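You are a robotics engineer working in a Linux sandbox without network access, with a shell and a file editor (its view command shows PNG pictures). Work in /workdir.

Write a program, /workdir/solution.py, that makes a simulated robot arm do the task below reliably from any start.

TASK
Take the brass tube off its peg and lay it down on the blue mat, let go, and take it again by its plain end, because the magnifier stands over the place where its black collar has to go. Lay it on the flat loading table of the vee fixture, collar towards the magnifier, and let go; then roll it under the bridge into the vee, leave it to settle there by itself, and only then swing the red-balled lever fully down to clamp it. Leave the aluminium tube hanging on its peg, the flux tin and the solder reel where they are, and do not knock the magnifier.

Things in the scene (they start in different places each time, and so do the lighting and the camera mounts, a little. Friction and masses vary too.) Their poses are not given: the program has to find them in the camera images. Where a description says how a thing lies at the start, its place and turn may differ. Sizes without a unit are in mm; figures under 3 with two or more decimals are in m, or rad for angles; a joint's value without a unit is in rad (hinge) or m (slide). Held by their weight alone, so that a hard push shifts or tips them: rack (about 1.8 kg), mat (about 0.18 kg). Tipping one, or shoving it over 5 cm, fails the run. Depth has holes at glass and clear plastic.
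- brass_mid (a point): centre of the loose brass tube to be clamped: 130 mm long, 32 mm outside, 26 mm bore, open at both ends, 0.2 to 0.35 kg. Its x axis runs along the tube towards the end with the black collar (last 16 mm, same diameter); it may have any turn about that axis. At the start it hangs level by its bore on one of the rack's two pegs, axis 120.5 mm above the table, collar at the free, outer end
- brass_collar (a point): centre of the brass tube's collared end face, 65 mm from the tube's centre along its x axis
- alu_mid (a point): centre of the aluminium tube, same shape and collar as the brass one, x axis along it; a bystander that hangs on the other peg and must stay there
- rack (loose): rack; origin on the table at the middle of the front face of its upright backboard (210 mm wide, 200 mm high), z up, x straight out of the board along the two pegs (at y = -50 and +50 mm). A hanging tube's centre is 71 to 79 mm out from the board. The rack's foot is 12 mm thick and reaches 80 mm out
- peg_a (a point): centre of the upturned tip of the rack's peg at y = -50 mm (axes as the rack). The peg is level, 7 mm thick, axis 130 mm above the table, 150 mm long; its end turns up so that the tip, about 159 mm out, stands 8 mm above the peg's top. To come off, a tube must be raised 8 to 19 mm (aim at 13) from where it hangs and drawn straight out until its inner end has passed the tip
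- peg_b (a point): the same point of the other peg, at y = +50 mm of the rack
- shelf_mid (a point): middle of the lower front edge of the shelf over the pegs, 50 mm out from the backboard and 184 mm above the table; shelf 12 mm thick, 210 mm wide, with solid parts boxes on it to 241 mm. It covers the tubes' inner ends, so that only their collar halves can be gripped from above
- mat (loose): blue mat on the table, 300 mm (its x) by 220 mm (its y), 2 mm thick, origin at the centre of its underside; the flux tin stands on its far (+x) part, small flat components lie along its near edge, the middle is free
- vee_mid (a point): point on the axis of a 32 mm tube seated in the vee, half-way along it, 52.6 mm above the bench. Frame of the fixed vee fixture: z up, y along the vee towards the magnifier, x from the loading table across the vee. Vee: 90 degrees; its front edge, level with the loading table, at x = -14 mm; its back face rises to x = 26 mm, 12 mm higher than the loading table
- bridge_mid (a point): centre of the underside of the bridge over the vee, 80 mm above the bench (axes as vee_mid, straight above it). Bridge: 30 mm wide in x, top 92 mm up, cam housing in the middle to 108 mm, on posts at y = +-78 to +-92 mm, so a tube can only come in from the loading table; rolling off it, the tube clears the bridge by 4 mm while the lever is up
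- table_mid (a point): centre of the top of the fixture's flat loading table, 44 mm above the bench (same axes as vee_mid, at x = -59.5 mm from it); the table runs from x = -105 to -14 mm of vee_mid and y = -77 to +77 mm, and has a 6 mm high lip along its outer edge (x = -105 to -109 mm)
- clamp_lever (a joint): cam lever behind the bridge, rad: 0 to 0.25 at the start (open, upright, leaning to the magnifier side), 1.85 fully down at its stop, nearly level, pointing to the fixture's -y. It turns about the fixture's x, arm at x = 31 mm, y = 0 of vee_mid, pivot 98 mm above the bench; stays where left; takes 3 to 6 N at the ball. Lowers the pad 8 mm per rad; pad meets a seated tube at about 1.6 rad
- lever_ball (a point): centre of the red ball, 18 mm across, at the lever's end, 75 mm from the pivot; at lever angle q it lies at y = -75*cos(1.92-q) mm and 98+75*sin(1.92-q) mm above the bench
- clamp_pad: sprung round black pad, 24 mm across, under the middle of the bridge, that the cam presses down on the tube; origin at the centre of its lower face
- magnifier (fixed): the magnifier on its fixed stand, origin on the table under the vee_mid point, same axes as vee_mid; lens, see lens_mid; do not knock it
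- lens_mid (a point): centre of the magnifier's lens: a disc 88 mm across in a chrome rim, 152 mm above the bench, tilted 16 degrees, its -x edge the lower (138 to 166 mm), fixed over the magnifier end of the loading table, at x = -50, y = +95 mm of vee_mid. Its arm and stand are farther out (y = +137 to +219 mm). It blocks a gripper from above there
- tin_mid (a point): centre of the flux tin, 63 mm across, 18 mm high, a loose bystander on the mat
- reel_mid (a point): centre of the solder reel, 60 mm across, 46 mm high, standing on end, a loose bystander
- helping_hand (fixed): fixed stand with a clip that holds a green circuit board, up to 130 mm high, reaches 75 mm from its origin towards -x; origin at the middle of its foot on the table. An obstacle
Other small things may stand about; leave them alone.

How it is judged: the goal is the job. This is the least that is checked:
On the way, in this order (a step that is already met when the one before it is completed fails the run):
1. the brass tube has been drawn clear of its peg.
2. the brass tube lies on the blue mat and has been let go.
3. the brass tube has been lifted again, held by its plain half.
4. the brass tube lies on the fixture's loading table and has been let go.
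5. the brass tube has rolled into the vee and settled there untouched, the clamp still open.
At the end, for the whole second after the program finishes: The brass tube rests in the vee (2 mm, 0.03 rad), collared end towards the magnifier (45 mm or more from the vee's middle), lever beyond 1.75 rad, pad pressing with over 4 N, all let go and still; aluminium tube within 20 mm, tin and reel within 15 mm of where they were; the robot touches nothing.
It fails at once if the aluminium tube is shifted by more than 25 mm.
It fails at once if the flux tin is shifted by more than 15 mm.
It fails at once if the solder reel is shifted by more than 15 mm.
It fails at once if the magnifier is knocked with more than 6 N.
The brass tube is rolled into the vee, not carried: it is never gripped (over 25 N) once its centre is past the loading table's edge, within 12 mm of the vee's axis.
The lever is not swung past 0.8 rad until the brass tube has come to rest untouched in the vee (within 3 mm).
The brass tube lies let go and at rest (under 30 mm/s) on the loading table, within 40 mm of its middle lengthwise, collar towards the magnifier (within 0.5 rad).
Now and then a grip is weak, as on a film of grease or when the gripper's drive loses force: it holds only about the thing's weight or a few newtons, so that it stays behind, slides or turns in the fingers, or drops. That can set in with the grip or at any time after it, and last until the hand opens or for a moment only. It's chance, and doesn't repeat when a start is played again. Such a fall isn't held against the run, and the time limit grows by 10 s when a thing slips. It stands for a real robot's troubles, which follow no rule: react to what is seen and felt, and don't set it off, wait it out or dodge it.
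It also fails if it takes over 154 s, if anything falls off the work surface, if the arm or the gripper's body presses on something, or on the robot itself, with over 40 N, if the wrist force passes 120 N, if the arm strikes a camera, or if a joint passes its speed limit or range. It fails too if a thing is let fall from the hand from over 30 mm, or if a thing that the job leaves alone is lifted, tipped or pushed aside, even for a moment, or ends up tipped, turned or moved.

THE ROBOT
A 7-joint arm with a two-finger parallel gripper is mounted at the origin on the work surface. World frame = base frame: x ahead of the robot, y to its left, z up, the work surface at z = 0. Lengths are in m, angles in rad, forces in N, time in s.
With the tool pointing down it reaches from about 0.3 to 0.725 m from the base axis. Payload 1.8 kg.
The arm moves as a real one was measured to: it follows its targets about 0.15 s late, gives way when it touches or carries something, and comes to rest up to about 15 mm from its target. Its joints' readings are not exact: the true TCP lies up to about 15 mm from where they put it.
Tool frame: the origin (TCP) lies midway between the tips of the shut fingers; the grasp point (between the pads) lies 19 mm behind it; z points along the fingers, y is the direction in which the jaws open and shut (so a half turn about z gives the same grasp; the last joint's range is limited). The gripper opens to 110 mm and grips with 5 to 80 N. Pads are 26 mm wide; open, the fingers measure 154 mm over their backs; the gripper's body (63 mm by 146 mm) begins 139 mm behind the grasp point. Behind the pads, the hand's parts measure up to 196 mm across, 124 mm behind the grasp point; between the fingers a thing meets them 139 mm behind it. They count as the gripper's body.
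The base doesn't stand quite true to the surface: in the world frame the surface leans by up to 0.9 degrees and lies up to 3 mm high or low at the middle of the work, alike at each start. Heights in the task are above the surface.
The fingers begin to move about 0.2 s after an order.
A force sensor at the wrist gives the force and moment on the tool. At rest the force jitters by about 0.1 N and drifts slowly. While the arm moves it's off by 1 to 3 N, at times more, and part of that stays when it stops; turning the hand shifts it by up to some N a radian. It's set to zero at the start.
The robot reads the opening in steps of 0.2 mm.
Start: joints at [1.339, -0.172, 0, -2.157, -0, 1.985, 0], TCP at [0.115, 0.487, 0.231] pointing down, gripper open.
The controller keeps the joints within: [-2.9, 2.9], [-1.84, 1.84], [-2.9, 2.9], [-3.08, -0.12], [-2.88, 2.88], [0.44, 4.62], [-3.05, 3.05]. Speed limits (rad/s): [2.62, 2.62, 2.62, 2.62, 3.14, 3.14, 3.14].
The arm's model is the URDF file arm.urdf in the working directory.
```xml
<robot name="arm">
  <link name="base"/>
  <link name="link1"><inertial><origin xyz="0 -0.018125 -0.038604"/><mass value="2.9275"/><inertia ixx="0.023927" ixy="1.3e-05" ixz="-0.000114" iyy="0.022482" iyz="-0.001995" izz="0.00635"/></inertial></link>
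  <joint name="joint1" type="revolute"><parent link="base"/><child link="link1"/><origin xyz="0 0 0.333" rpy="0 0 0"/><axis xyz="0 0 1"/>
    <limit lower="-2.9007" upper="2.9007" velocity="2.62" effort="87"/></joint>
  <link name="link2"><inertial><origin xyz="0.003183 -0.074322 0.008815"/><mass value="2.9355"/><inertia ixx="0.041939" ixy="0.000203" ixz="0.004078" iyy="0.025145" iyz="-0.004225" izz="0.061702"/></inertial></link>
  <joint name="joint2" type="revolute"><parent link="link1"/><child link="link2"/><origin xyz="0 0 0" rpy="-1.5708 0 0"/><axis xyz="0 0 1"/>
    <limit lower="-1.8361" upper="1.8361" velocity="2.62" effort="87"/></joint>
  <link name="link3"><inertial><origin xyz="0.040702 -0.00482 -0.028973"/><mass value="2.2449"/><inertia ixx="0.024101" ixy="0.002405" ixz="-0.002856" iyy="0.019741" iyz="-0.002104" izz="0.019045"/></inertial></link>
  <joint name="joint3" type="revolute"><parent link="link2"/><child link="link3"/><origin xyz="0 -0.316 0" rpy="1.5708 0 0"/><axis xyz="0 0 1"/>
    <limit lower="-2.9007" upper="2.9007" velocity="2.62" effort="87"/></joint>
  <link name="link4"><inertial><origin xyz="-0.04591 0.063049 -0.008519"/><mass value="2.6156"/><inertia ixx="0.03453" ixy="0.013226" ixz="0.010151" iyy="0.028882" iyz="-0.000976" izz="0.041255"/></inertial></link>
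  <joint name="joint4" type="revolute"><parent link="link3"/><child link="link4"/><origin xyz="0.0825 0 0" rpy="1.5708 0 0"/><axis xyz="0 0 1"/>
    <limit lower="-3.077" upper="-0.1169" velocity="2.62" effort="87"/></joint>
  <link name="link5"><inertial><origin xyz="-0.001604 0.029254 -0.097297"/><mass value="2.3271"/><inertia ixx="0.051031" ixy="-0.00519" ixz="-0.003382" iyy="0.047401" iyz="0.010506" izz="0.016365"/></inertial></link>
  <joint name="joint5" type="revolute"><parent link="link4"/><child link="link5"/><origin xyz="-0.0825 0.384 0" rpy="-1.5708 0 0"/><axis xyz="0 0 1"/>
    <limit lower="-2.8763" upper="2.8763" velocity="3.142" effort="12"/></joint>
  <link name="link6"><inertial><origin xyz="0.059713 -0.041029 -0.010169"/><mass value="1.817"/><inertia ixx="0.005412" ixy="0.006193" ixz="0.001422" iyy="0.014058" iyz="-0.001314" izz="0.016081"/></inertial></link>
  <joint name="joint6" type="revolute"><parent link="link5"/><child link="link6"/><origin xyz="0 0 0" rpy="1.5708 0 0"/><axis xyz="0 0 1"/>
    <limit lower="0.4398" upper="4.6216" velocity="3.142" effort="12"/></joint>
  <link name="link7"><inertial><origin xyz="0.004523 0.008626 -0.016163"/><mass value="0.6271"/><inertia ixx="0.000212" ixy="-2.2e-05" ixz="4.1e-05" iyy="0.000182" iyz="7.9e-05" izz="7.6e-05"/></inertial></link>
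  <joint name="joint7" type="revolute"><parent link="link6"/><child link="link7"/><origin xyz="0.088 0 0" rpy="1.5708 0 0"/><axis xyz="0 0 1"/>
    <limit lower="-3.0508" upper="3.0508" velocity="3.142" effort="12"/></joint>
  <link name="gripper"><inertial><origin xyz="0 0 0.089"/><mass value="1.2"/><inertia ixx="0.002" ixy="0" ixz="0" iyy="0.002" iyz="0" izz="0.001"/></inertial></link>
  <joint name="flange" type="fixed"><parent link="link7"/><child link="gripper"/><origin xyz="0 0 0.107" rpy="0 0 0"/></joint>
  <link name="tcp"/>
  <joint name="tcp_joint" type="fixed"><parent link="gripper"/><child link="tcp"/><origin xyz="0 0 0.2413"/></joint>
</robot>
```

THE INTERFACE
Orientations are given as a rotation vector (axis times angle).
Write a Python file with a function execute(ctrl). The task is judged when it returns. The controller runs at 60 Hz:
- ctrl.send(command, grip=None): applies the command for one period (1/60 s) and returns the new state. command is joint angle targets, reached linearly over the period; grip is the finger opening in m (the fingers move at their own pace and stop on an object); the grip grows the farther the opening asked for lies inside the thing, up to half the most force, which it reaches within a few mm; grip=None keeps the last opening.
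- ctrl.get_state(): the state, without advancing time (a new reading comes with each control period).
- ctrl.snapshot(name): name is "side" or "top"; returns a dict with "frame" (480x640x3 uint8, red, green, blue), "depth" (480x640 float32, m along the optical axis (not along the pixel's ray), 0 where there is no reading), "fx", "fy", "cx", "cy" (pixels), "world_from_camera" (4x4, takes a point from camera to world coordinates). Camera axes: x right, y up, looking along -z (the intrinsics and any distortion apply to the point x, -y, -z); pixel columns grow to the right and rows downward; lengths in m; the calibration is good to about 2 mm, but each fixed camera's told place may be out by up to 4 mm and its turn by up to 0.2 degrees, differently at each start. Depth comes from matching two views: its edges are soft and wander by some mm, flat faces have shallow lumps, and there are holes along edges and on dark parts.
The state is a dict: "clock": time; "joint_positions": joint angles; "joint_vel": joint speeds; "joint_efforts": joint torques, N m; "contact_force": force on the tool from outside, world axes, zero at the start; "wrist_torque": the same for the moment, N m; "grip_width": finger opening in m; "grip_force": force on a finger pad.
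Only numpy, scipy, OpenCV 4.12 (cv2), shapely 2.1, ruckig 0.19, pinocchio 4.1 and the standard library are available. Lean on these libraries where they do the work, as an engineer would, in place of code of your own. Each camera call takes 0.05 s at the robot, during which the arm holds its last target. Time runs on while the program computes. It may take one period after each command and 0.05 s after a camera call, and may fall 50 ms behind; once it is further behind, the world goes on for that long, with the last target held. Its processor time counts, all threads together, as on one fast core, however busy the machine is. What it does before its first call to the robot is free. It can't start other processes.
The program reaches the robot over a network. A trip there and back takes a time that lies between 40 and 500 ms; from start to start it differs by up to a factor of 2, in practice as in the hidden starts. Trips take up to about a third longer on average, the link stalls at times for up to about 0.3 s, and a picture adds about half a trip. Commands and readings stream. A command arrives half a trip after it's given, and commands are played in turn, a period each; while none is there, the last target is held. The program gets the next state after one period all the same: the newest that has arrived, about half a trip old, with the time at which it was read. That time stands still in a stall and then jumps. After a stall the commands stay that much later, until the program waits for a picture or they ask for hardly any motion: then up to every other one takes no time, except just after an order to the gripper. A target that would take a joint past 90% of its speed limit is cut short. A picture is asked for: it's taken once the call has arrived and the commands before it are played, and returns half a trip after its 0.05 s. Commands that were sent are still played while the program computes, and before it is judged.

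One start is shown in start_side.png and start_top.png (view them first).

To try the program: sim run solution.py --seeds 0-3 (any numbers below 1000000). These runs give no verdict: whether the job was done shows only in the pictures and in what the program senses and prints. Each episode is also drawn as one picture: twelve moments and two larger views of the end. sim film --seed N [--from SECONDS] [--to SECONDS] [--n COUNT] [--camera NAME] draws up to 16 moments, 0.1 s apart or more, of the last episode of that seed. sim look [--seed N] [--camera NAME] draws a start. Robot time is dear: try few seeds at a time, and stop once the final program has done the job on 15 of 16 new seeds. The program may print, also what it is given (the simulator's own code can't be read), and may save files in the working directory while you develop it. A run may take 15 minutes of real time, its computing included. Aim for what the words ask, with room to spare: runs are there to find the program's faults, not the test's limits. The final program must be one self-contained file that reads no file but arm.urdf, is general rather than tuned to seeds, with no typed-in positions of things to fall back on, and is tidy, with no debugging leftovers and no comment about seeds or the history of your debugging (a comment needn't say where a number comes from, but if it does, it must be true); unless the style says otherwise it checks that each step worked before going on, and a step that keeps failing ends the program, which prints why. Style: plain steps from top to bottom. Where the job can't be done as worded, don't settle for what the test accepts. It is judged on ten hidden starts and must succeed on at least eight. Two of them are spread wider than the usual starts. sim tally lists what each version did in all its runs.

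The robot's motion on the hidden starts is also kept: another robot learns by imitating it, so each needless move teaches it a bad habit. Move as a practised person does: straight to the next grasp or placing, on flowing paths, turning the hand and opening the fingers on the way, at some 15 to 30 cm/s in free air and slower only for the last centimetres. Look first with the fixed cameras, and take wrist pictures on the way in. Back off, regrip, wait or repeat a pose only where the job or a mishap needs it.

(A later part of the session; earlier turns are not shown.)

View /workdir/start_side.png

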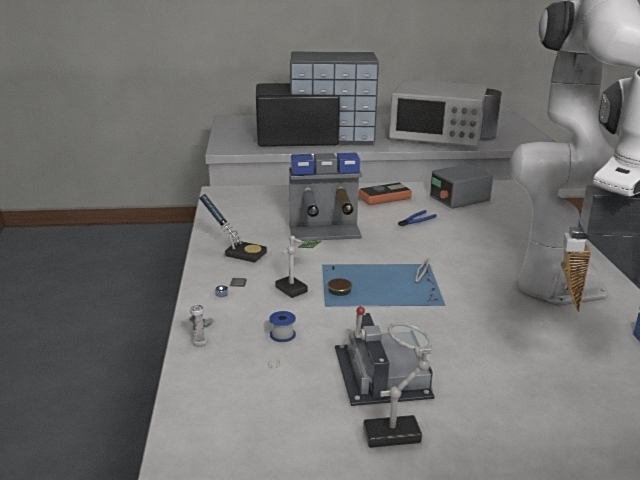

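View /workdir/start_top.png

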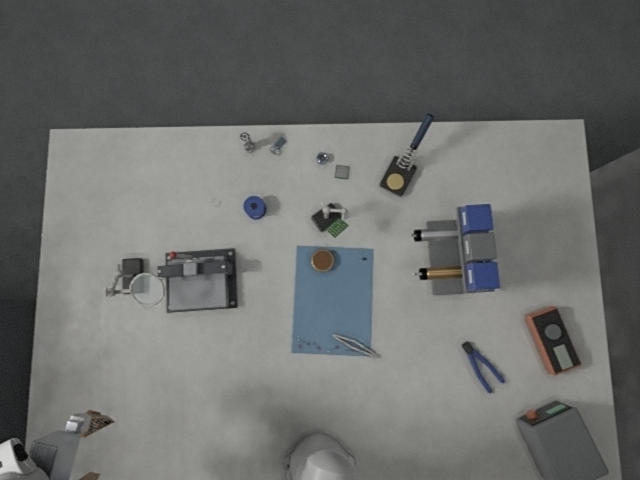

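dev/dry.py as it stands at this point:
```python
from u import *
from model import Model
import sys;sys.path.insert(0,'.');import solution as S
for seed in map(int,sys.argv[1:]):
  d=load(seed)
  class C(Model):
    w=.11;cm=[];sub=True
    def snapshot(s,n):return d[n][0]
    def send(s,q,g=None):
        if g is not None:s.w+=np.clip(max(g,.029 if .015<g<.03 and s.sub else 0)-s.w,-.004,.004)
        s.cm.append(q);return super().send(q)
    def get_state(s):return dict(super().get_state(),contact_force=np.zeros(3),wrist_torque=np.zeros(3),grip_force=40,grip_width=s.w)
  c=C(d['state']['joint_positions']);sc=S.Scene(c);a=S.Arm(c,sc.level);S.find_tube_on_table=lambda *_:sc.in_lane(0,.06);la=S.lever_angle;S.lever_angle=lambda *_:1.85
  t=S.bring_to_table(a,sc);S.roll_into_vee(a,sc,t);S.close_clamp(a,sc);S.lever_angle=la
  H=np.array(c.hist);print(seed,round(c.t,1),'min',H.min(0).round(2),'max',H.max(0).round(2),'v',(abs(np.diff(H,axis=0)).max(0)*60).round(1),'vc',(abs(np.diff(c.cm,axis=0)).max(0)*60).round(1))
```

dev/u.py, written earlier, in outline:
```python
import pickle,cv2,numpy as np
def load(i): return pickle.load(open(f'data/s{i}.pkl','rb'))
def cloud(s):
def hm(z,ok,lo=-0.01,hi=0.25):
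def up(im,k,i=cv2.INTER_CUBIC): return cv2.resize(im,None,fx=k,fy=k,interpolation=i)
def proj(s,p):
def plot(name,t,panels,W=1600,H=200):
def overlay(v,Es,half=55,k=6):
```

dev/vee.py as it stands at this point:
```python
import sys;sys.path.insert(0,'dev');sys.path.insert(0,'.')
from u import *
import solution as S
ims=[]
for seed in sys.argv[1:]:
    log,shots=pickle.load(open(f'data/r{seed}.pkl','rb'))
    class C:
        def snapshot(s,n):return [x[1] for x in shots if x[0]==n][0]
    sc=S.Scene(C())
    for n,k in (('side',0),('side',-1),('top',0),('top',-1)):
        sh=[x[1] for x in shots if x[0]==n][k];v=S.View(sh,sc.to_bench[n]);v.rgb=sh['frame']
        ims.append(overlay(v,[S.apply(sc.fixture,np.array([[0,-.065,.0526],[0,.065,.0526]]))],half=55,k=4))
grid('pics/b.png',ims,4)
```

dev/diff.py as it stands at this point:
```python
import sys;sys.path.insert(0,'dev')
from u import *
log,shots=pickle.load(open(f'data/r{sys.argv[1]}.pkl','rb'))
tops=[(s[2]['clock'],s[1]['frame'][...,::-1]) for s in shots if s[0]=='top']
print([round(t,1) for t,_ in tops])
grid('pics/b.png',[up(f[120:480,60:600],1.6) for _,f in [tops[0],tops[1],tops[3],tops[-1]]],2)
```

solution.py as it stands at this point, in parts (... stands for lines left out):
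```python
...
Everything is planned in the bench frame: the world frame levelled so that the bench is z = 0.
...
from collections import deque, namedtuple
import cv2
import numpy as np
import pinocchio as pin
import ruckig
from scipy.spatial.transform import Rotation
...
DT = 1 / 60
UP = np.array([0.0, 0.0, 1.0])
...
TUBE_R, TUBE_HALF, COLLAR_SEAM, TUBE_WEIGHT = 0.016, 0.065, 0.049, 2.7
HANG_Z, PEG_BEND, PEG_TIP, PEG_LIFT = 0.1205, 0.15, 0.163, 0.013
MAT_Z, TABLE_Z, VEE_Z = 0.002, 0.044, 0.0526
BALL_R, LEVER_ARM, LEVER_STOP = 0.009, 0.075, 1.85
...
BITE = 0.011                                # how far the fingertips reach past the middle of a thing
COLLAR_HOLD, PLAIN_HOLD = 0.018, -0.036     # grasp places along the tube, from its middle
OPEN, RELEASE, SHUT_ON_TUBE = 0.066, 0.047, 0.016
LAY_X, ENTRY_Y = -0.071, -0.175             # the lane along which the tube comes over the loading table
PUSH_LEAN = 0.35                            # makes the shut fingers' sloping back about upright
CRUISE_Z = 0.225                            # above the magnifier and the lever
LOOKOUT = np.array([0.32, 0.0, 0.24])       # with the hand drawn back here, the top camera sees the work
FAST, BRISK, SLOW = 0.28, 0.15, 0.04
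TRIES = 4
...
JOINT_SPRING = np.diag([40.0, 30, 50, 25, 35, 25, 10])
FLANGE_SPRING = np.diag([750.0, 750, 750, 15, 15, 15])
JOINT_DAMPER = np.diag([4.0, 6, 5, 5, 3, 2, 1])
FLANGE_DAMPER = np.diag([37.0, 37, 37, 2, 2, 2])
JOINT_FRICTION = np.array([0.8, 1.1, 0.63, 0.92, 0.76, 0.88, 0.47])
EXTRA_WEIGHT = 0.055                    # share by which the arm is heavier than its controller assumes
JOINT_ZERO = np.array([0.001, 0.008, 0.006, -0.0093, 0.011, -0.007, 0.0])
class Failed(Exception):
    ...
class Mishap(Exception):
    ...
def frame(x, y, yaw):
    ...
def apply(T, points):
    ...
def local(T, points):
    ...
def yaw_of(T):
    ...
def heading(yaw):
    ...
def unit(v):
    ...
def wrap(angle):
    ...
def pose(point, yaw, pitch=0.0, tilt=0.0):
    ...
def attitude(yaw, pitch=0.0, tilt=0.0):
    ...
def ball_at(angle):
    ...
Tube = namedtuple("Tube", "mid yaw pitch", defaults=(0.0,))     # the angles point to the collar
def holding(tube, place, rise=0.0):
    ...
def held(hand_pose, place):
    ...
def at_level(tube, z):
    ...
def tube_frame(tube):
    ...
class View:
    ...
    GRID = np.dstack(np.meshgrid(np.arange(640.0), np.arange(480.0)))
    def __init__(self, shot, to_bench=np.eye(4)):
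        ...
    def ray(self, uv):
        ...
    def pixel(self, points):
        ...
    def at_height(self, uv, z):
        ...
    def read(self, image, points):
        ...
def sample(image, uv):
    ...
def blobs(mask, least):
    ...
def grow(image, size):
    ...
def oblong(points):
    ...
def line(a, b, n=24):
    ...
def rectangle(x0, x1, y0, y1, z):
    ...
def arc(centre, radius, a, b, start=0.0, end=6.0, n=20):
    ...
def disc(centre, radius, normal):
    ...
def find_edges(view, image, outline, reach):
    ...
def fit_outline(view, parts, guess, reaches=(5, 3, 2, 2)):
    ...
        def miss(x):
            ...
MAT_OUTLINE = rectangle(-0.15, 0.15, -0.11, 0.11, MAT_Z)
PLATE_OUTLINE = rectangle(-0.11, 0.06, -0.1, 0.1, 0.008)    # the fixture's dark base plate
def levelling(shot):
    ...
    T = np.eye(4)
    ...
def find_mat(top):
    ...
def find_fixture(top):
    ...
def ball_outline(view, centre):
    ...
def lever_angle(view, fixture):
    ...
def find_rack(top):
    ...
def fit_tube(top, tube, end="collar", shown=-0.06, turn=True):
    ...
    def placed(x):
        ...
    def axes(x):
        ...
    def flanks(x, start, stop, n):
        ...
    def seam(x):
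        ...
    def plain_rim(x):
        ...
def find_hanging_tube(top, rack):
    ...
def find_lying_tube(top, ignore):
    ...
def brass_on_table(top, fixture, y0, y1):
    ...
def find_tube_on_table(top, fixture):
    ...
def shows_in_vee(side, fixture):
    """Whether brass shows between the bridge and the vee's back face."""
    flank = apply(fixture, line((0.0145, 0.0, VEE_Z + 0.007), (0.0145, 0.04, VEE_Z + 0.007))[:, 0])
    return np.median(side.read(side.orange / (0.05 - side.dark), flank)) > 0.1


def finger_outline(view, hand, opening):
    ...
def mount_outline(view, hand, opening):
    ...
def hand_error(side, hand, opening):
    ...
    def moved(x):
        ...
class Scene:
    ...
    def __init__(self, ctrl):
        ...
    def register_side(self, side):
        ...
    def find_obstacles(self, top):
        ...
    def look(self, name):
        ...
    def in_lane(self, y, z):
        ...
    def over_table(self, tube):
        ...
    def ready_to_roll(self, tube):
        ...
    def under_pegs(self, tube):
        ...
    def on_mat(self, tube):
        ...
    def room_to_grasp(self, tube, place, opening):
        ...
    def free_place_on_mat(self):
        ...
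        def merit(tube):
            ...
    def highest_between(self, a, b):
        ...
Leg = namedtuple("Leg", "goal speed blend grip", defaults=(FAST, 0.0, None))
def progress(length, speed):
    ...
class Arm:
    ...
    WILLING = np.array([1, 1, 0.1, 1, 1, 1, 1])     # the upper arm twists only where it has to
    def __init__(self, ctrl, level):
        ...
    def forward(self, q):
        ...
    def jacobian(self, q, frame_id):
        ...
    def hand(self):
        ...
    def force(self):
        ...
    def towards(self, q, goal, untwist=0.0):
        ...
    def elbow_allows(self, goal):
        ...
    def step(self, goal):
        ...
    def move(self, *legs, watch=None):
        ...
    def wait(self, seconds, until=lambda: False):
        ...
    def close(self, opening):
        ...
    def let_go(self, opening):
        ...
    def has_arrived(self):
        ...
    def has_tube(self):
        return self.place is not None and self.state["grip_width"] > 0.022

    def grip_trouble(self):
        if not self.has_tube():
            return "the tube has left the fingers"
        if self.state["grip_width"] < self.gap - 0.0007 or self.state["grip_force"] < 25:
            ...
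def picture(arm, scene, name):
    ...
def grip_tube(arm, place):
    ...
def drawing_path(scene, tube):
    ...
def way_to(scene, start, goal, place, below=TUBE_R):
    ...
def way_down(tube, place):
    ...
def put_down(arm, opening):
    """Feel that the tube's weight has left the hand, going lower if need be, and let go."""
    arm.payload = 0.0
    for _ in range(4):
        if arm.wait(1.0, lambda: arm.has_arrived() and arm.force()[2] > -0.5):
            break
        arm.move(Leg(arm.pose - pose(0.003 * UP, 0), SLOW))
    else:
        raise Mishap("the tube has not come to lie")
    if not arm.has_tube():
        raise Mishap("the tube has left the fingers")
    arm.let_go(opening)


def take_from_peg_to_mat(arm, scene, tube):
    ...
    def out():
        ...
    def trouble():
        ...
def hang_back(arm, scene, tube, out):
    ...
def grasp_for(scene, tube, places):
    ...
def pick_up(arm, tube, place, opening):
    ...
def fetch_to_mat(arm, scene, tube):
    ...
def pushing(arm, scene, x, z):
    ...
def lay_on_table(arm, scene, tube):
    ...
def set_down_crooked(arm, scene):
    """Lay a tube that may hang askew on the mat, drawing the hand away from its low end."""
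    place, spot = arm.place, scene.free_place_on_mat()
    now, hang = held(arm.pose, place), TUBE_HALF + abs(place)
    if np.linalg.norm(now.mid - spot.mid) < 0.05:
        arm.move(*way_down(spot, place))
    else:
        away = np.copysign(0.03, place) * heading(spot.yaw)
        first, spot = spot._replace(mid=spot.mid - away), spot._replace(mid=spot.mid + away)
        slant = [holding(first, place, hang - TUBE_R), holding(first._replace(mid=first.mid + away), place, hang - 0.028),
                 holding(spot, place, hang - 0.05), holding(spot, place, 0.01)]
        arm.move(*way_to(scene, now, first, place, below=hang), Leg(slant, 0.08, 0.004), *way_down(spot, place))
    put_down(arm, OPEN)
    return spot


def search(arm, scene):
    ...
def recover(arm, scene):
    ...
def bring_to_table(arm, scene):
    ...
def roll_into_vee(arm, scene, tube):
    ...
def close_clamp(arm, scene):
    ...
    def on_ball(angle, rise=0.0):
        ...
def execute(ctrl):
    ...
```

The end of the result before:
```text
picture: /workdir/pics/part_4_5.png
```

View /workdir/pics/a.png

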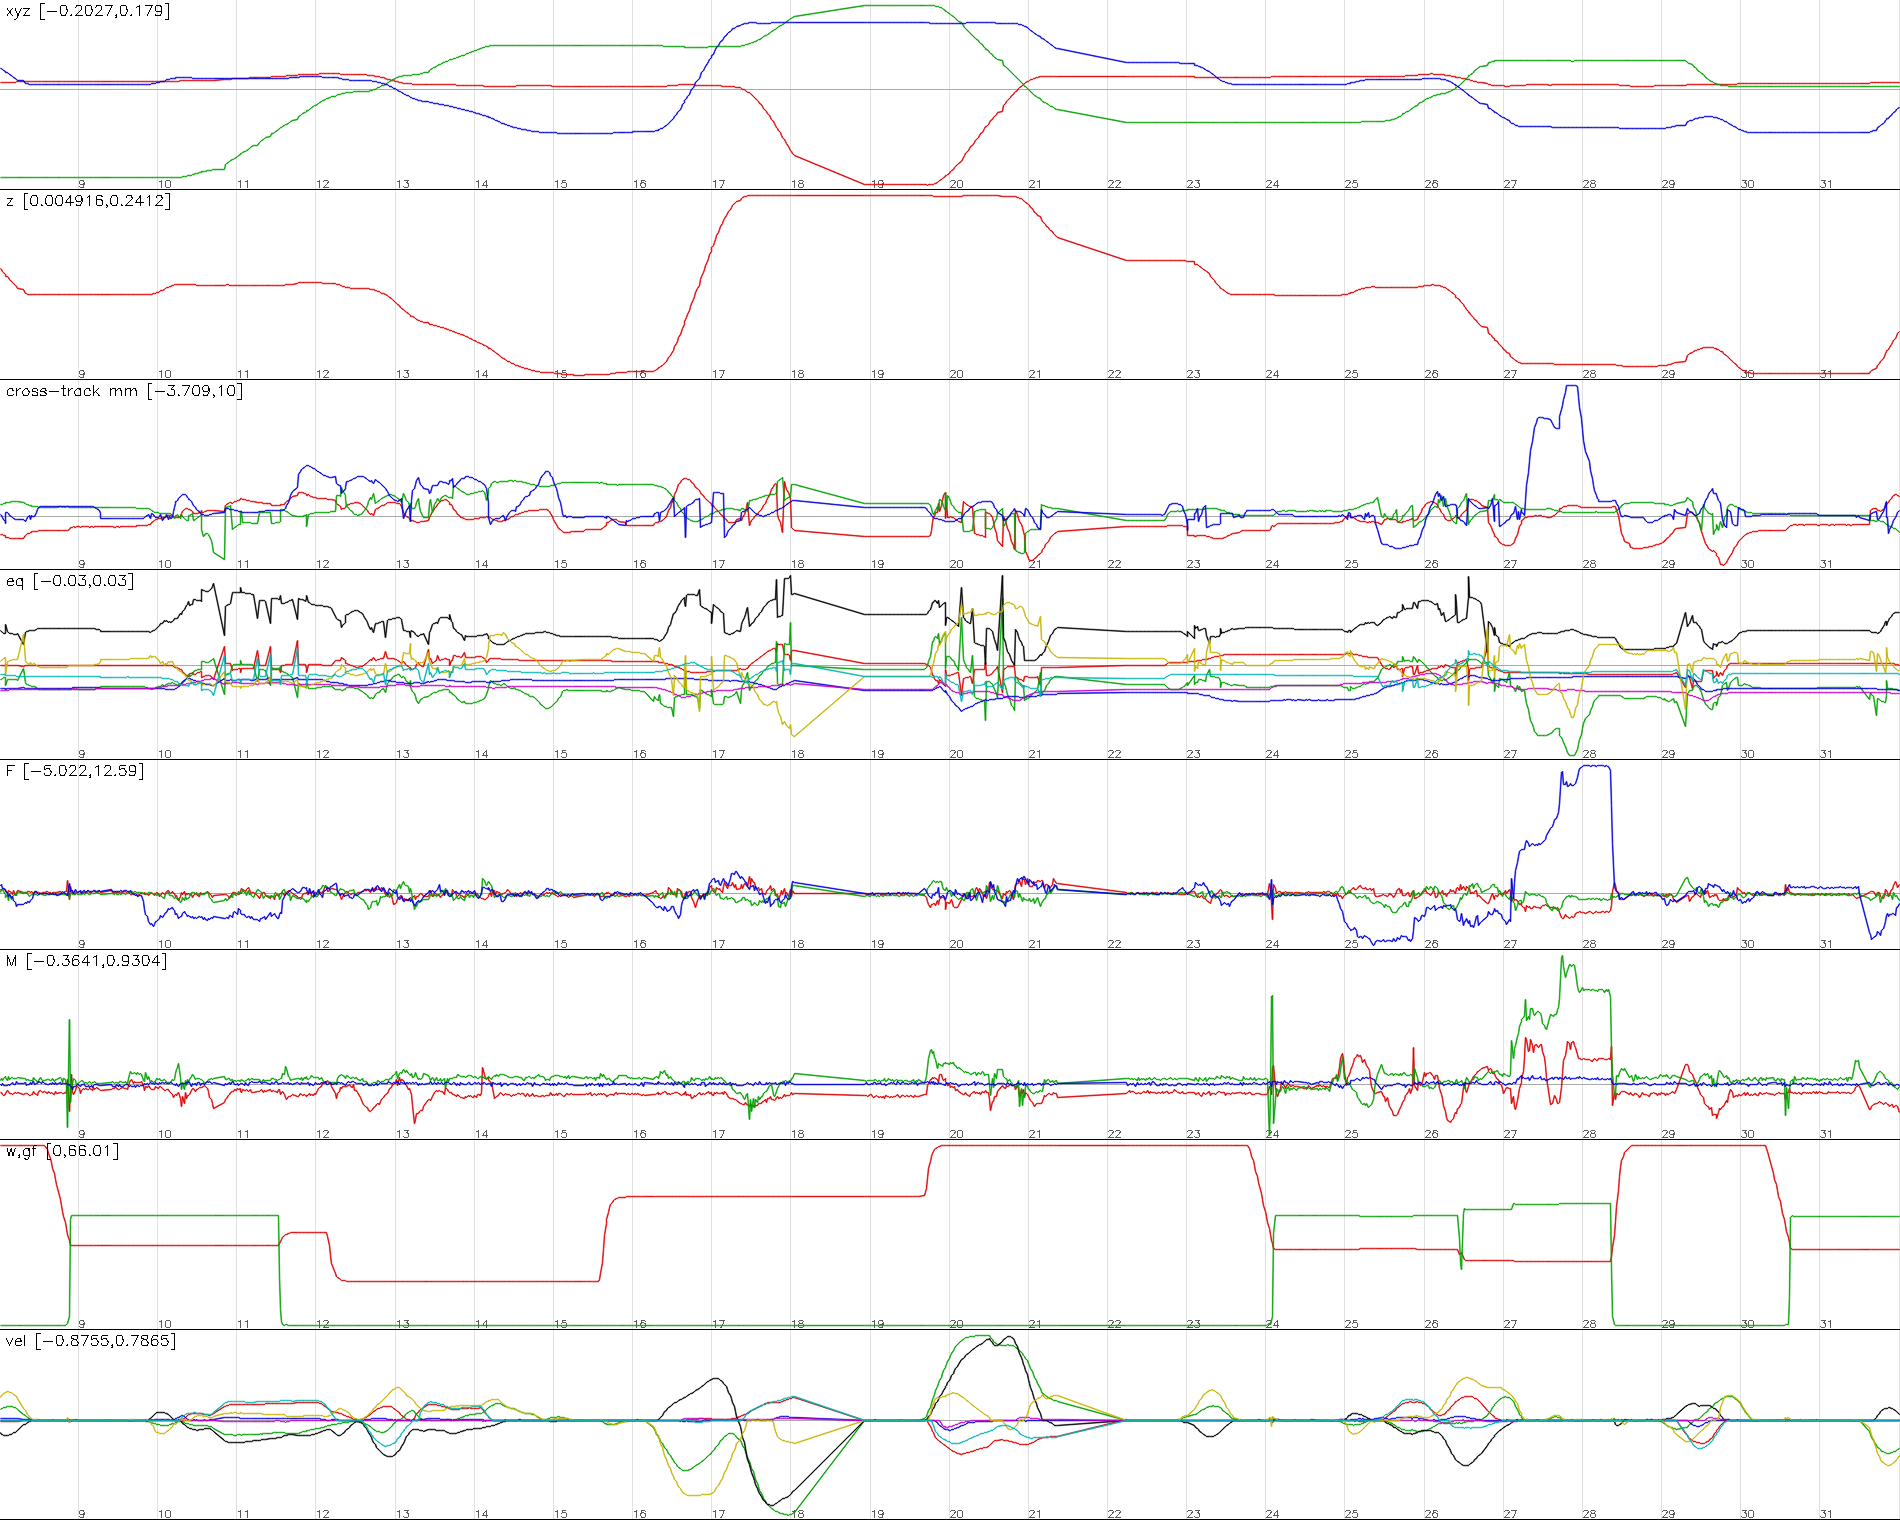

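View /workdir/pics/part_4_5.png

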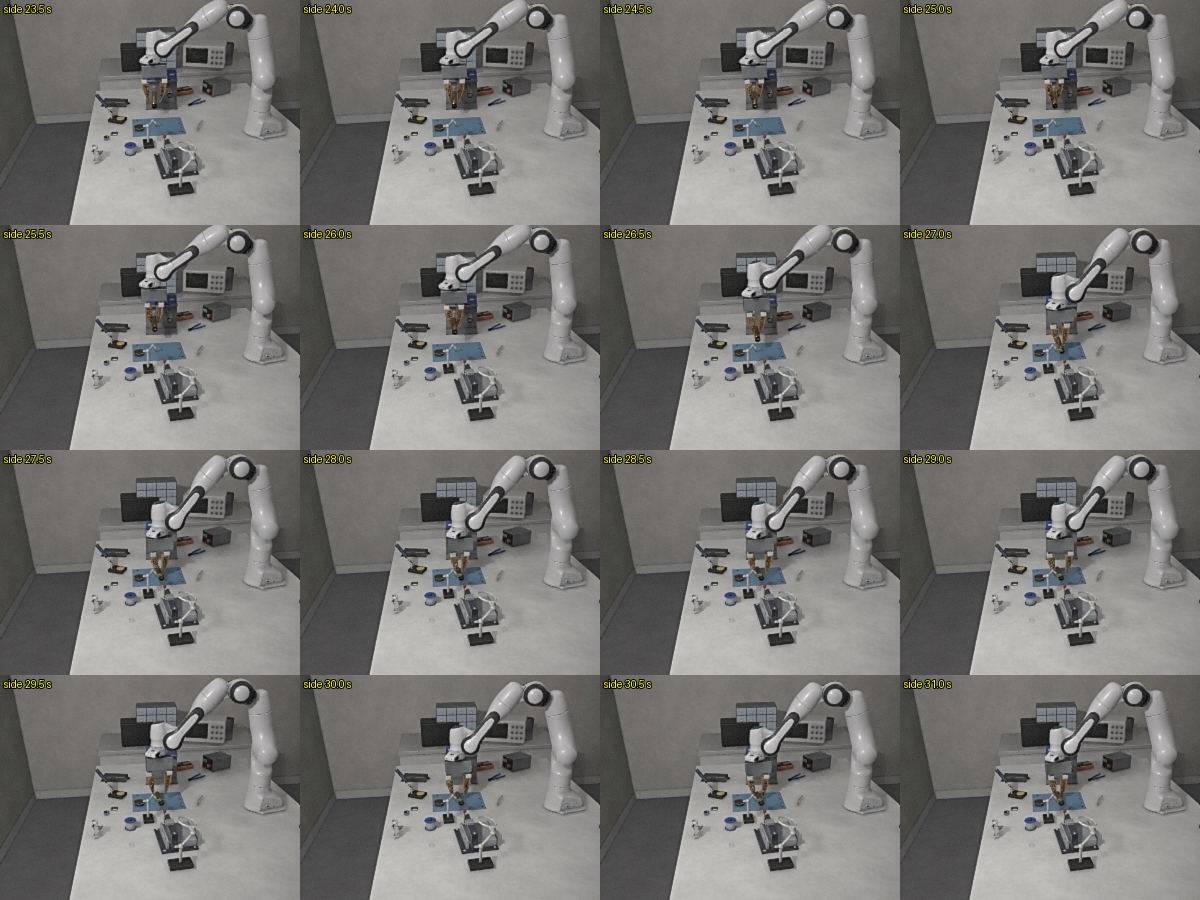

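```bash
cd /workdir && python - <<'E'
s=open('solution.py').read()
def rep(a,b):
    global s
    assert s.count(a)==1,(s.count(a),a);s=s.replace(a,b)
rep('''    """Whether brass shows between the bridge and the vee's back face."""
    flank = apply(fixture, line((0.0145, 0.0, VEE_Z + 0.007), (0.0145, 0.04, VEE_Z + 0.007))[:, 0])
''','''    """Whether brass shows under the bridge, on the flank that a seated tube turns to the camera."""
    x = np.copysign(0.0145, local(fixture, side.eye)[0])
    flank = apply(fixture, line((x, 0.0, VEE_Z + 0.007), (x, 0.04, VEE_Z + 0.007))[:, 0])
''')
rep('''        return self.place is not None and self.state["grip_width"] > 0.022

    def grip_trouble(self):
        if not self.has_tube():
            return "the tube has left the fingers"
''','''        return self.place is not None and self.state["grip_width"] > SHUT_ON_TUBE + 0.002

    def tube_lost(self):
        return None if self.has_tube() else "the tube has left the fingers"

    def grip_trouble(self):
        if self.tube_lost():
            return self.tube_lost()
''')
rep('''    if not arm.has_tube():
        raise Mishap("the tube has left the fingers")
''','''    if arm.tube_lost():
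        raise Mishap(arm.tube_lost())
''')
rep('''    if np.linalg.norm(now.mid - spot.mid) < 0.05:
        arm.move(*way_down(spot, place))
    else:
''','''    legs = []
    if np.linalg.norm(now.mid - spot.mid) > 0.05:
''')
rep('''        arm.move(*way_to(scene, now, first, place, below=hang), Leg(slant, 0.08, 0.004), *way_down(spot, place))
''','''        legs = way_to(scene, now, first, place, below=hang) + [Leg(slant, 0.08, 0.004)]
    arm.move(*legs, *way_down(spot, place), watch=arm.tube_lost)
''')
open('solution.py','w').write(s)
import sys;sys.path.insert(0,'.');import pickle,solution as S
for seed in range(8):
    log,shots=pickle.load(open(f'data/r{seed}.pkl','rb'))
    class C:
        def snapshot(s,n):return [x[1] for x in shots if x[0]==n][0]
    sc=S.Scene(C());print(seed,[bool(S.shows_in_vee(S.View([x[1] for x in shots if x[0]=='side'][k],sc.to_bench['side']),sc.fixture)) for k in (0,-1)])
E
python -m pyflakes solution.py 2>&1 | head; awk 'length>124' solution.py; python dev/dry.py 6 && sim run solution.py --seeds 100-103
```

```text
0 [False, True]
1 [False, True]
2 [False, True]
3 [False, True]
4 [False, True]
5 [False, True]
6 [False, True]
7 [False, False]
    return apply(hand, np.vstack([line((0.015 * near, y + 0.01 * near, -0.1216), (0.015 * near, y - 0.01 * near, -0.1216), 10)
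6 28.5 min [-0.38 -0.54 -0.08 -2.88 -0.63  1.9  -1.98] max [ 1.34  0.46  0.04 -1.54  0.27  2.93 -0.  ] v [0.7 0.9 0.1 1.1 0.8 1.2 0.9] vc [0.7 0.9 0.2 1.2 0.8 1.3 1. ]
seed 100: ran (39.37 s, 0.14 s of it while the program computed)
  peaks (forces smoothed over 0.04 s; joint_speed as a share of its limit): {'wrist_N': 9.46, 'joint_speed': 0.49}
  printed:
    Mishap: the tube slips in the fingers
    Done: the brass tube is clamped in the vee.
seed 101: ran (38.41 s, 0.16 s of it while the program computed)
  peaks (forces smoothed over 0.04 s; joint_speed as a share of its limit): {'wrist_N': 11.34, 'joint_speed': 0.51}
  printed:
    Done: the brass tube is clamped in the vee.
seed 102: ran (35.14 s, 0.12 s of it while the program computed)
  peaks (forces smoothed over 0.04 s; joint_speed as a share of its limit): {'wrist_N': 12.46, 'joint_speed': 0.42}
  printed:
    Done: the brass tube is clamped in the vee.
seed 103: ran (38.71 s, 0.12 s of it while the program computed)
  peaks (forces smoothed over 0.04 s; joint_speed as a share of its limit): {'wrist_N': 13.12, 'joint_speed': 0.4}
  printed:
    Done: the brass tube is clamped in the vee.
seed 100 drawn, picture: /workdir/pics/film_33_100.png
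seed 101 drawn, picture: /workdir/pics/film_33_101.png
seed 102 drawn, picture: /workdir/pics/film_33_102.png
seed 103 drawn, picture: /workdir/pics/film_33_103.png
4 run
```

View /workdir/pics/film_33_100.png

```bash
cd /workdir && cat > dev/ends.py <<'E'
import sys,glob;sys.path.insert(0,'dev')
from u import *
import os
ims=[]
for s in sys.argv[1:]:
    f=max(glob.glob(f'pics/film_*_{s}.png'),key=os.path.getmtime);im=cv2.imread(f)
    c=up(im[675+110:675+450,600+80:600+480],2.2).copy();cv2.putText(c,s,(10,40),0,1.2,(0,255,255),2);ims.append(c)
grid('pics/b.png',ims,2)
E
python dev/ends.py 100 101 102 103; sim tally | tail -2
```

View /workdir/pics/b.png

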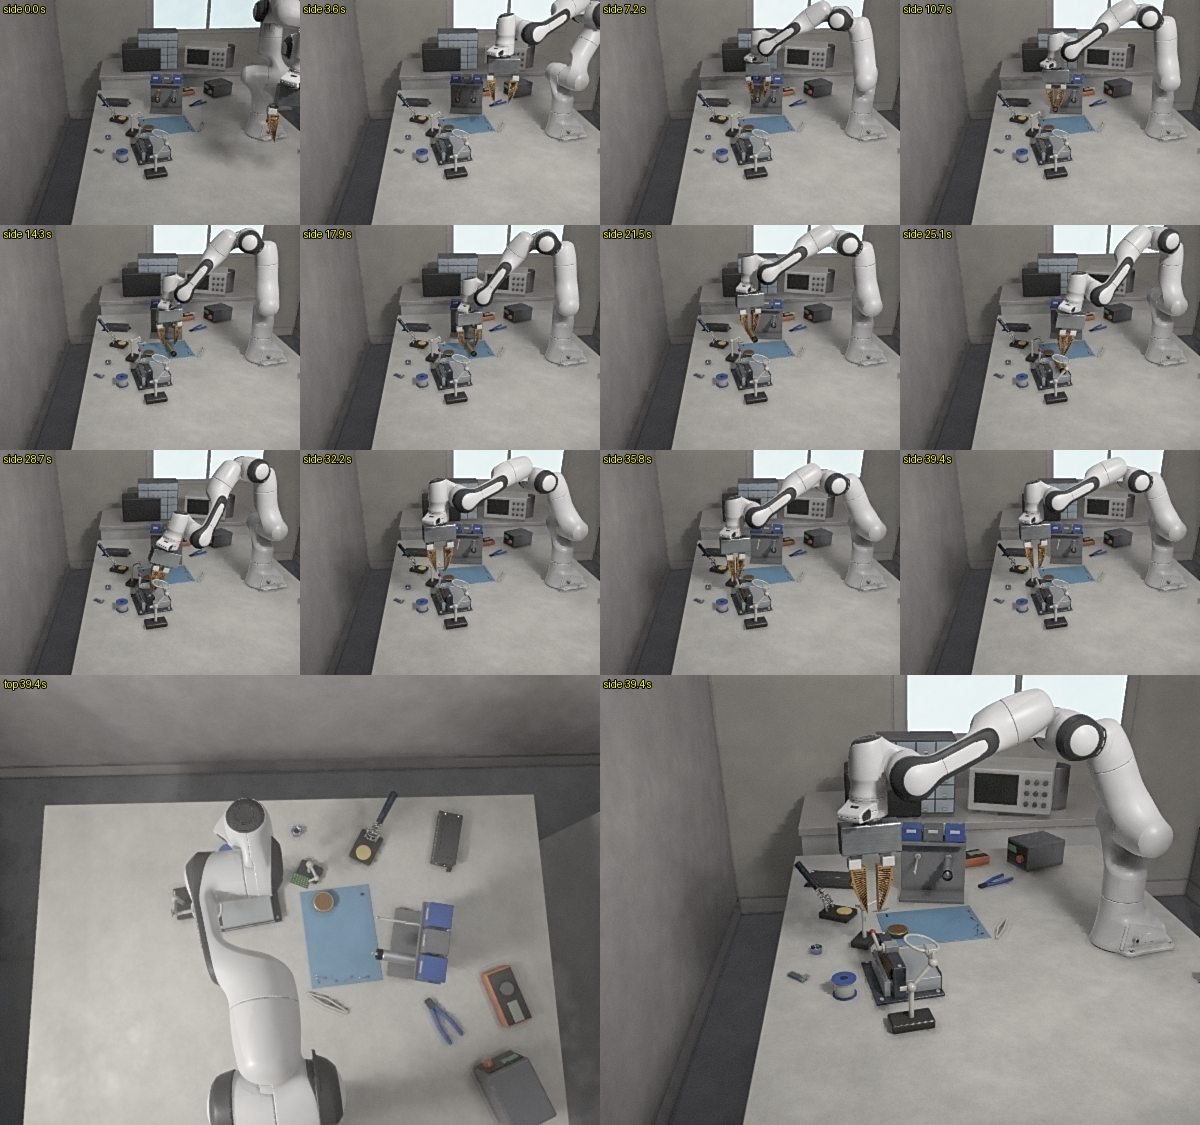

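```text
version 11, dev/logged.py: 1 runs, on seeds 5; peak wrist force 13 N, highest fall 2 mm, largest shift of a thing to be left alone 0 mm
version 12, solution.py as it stands: 4 runs, on seeds 100-103; peak wrist force 13 N, highest fall 1 mm, largest shift of a thing to be left alone 0 mm
```

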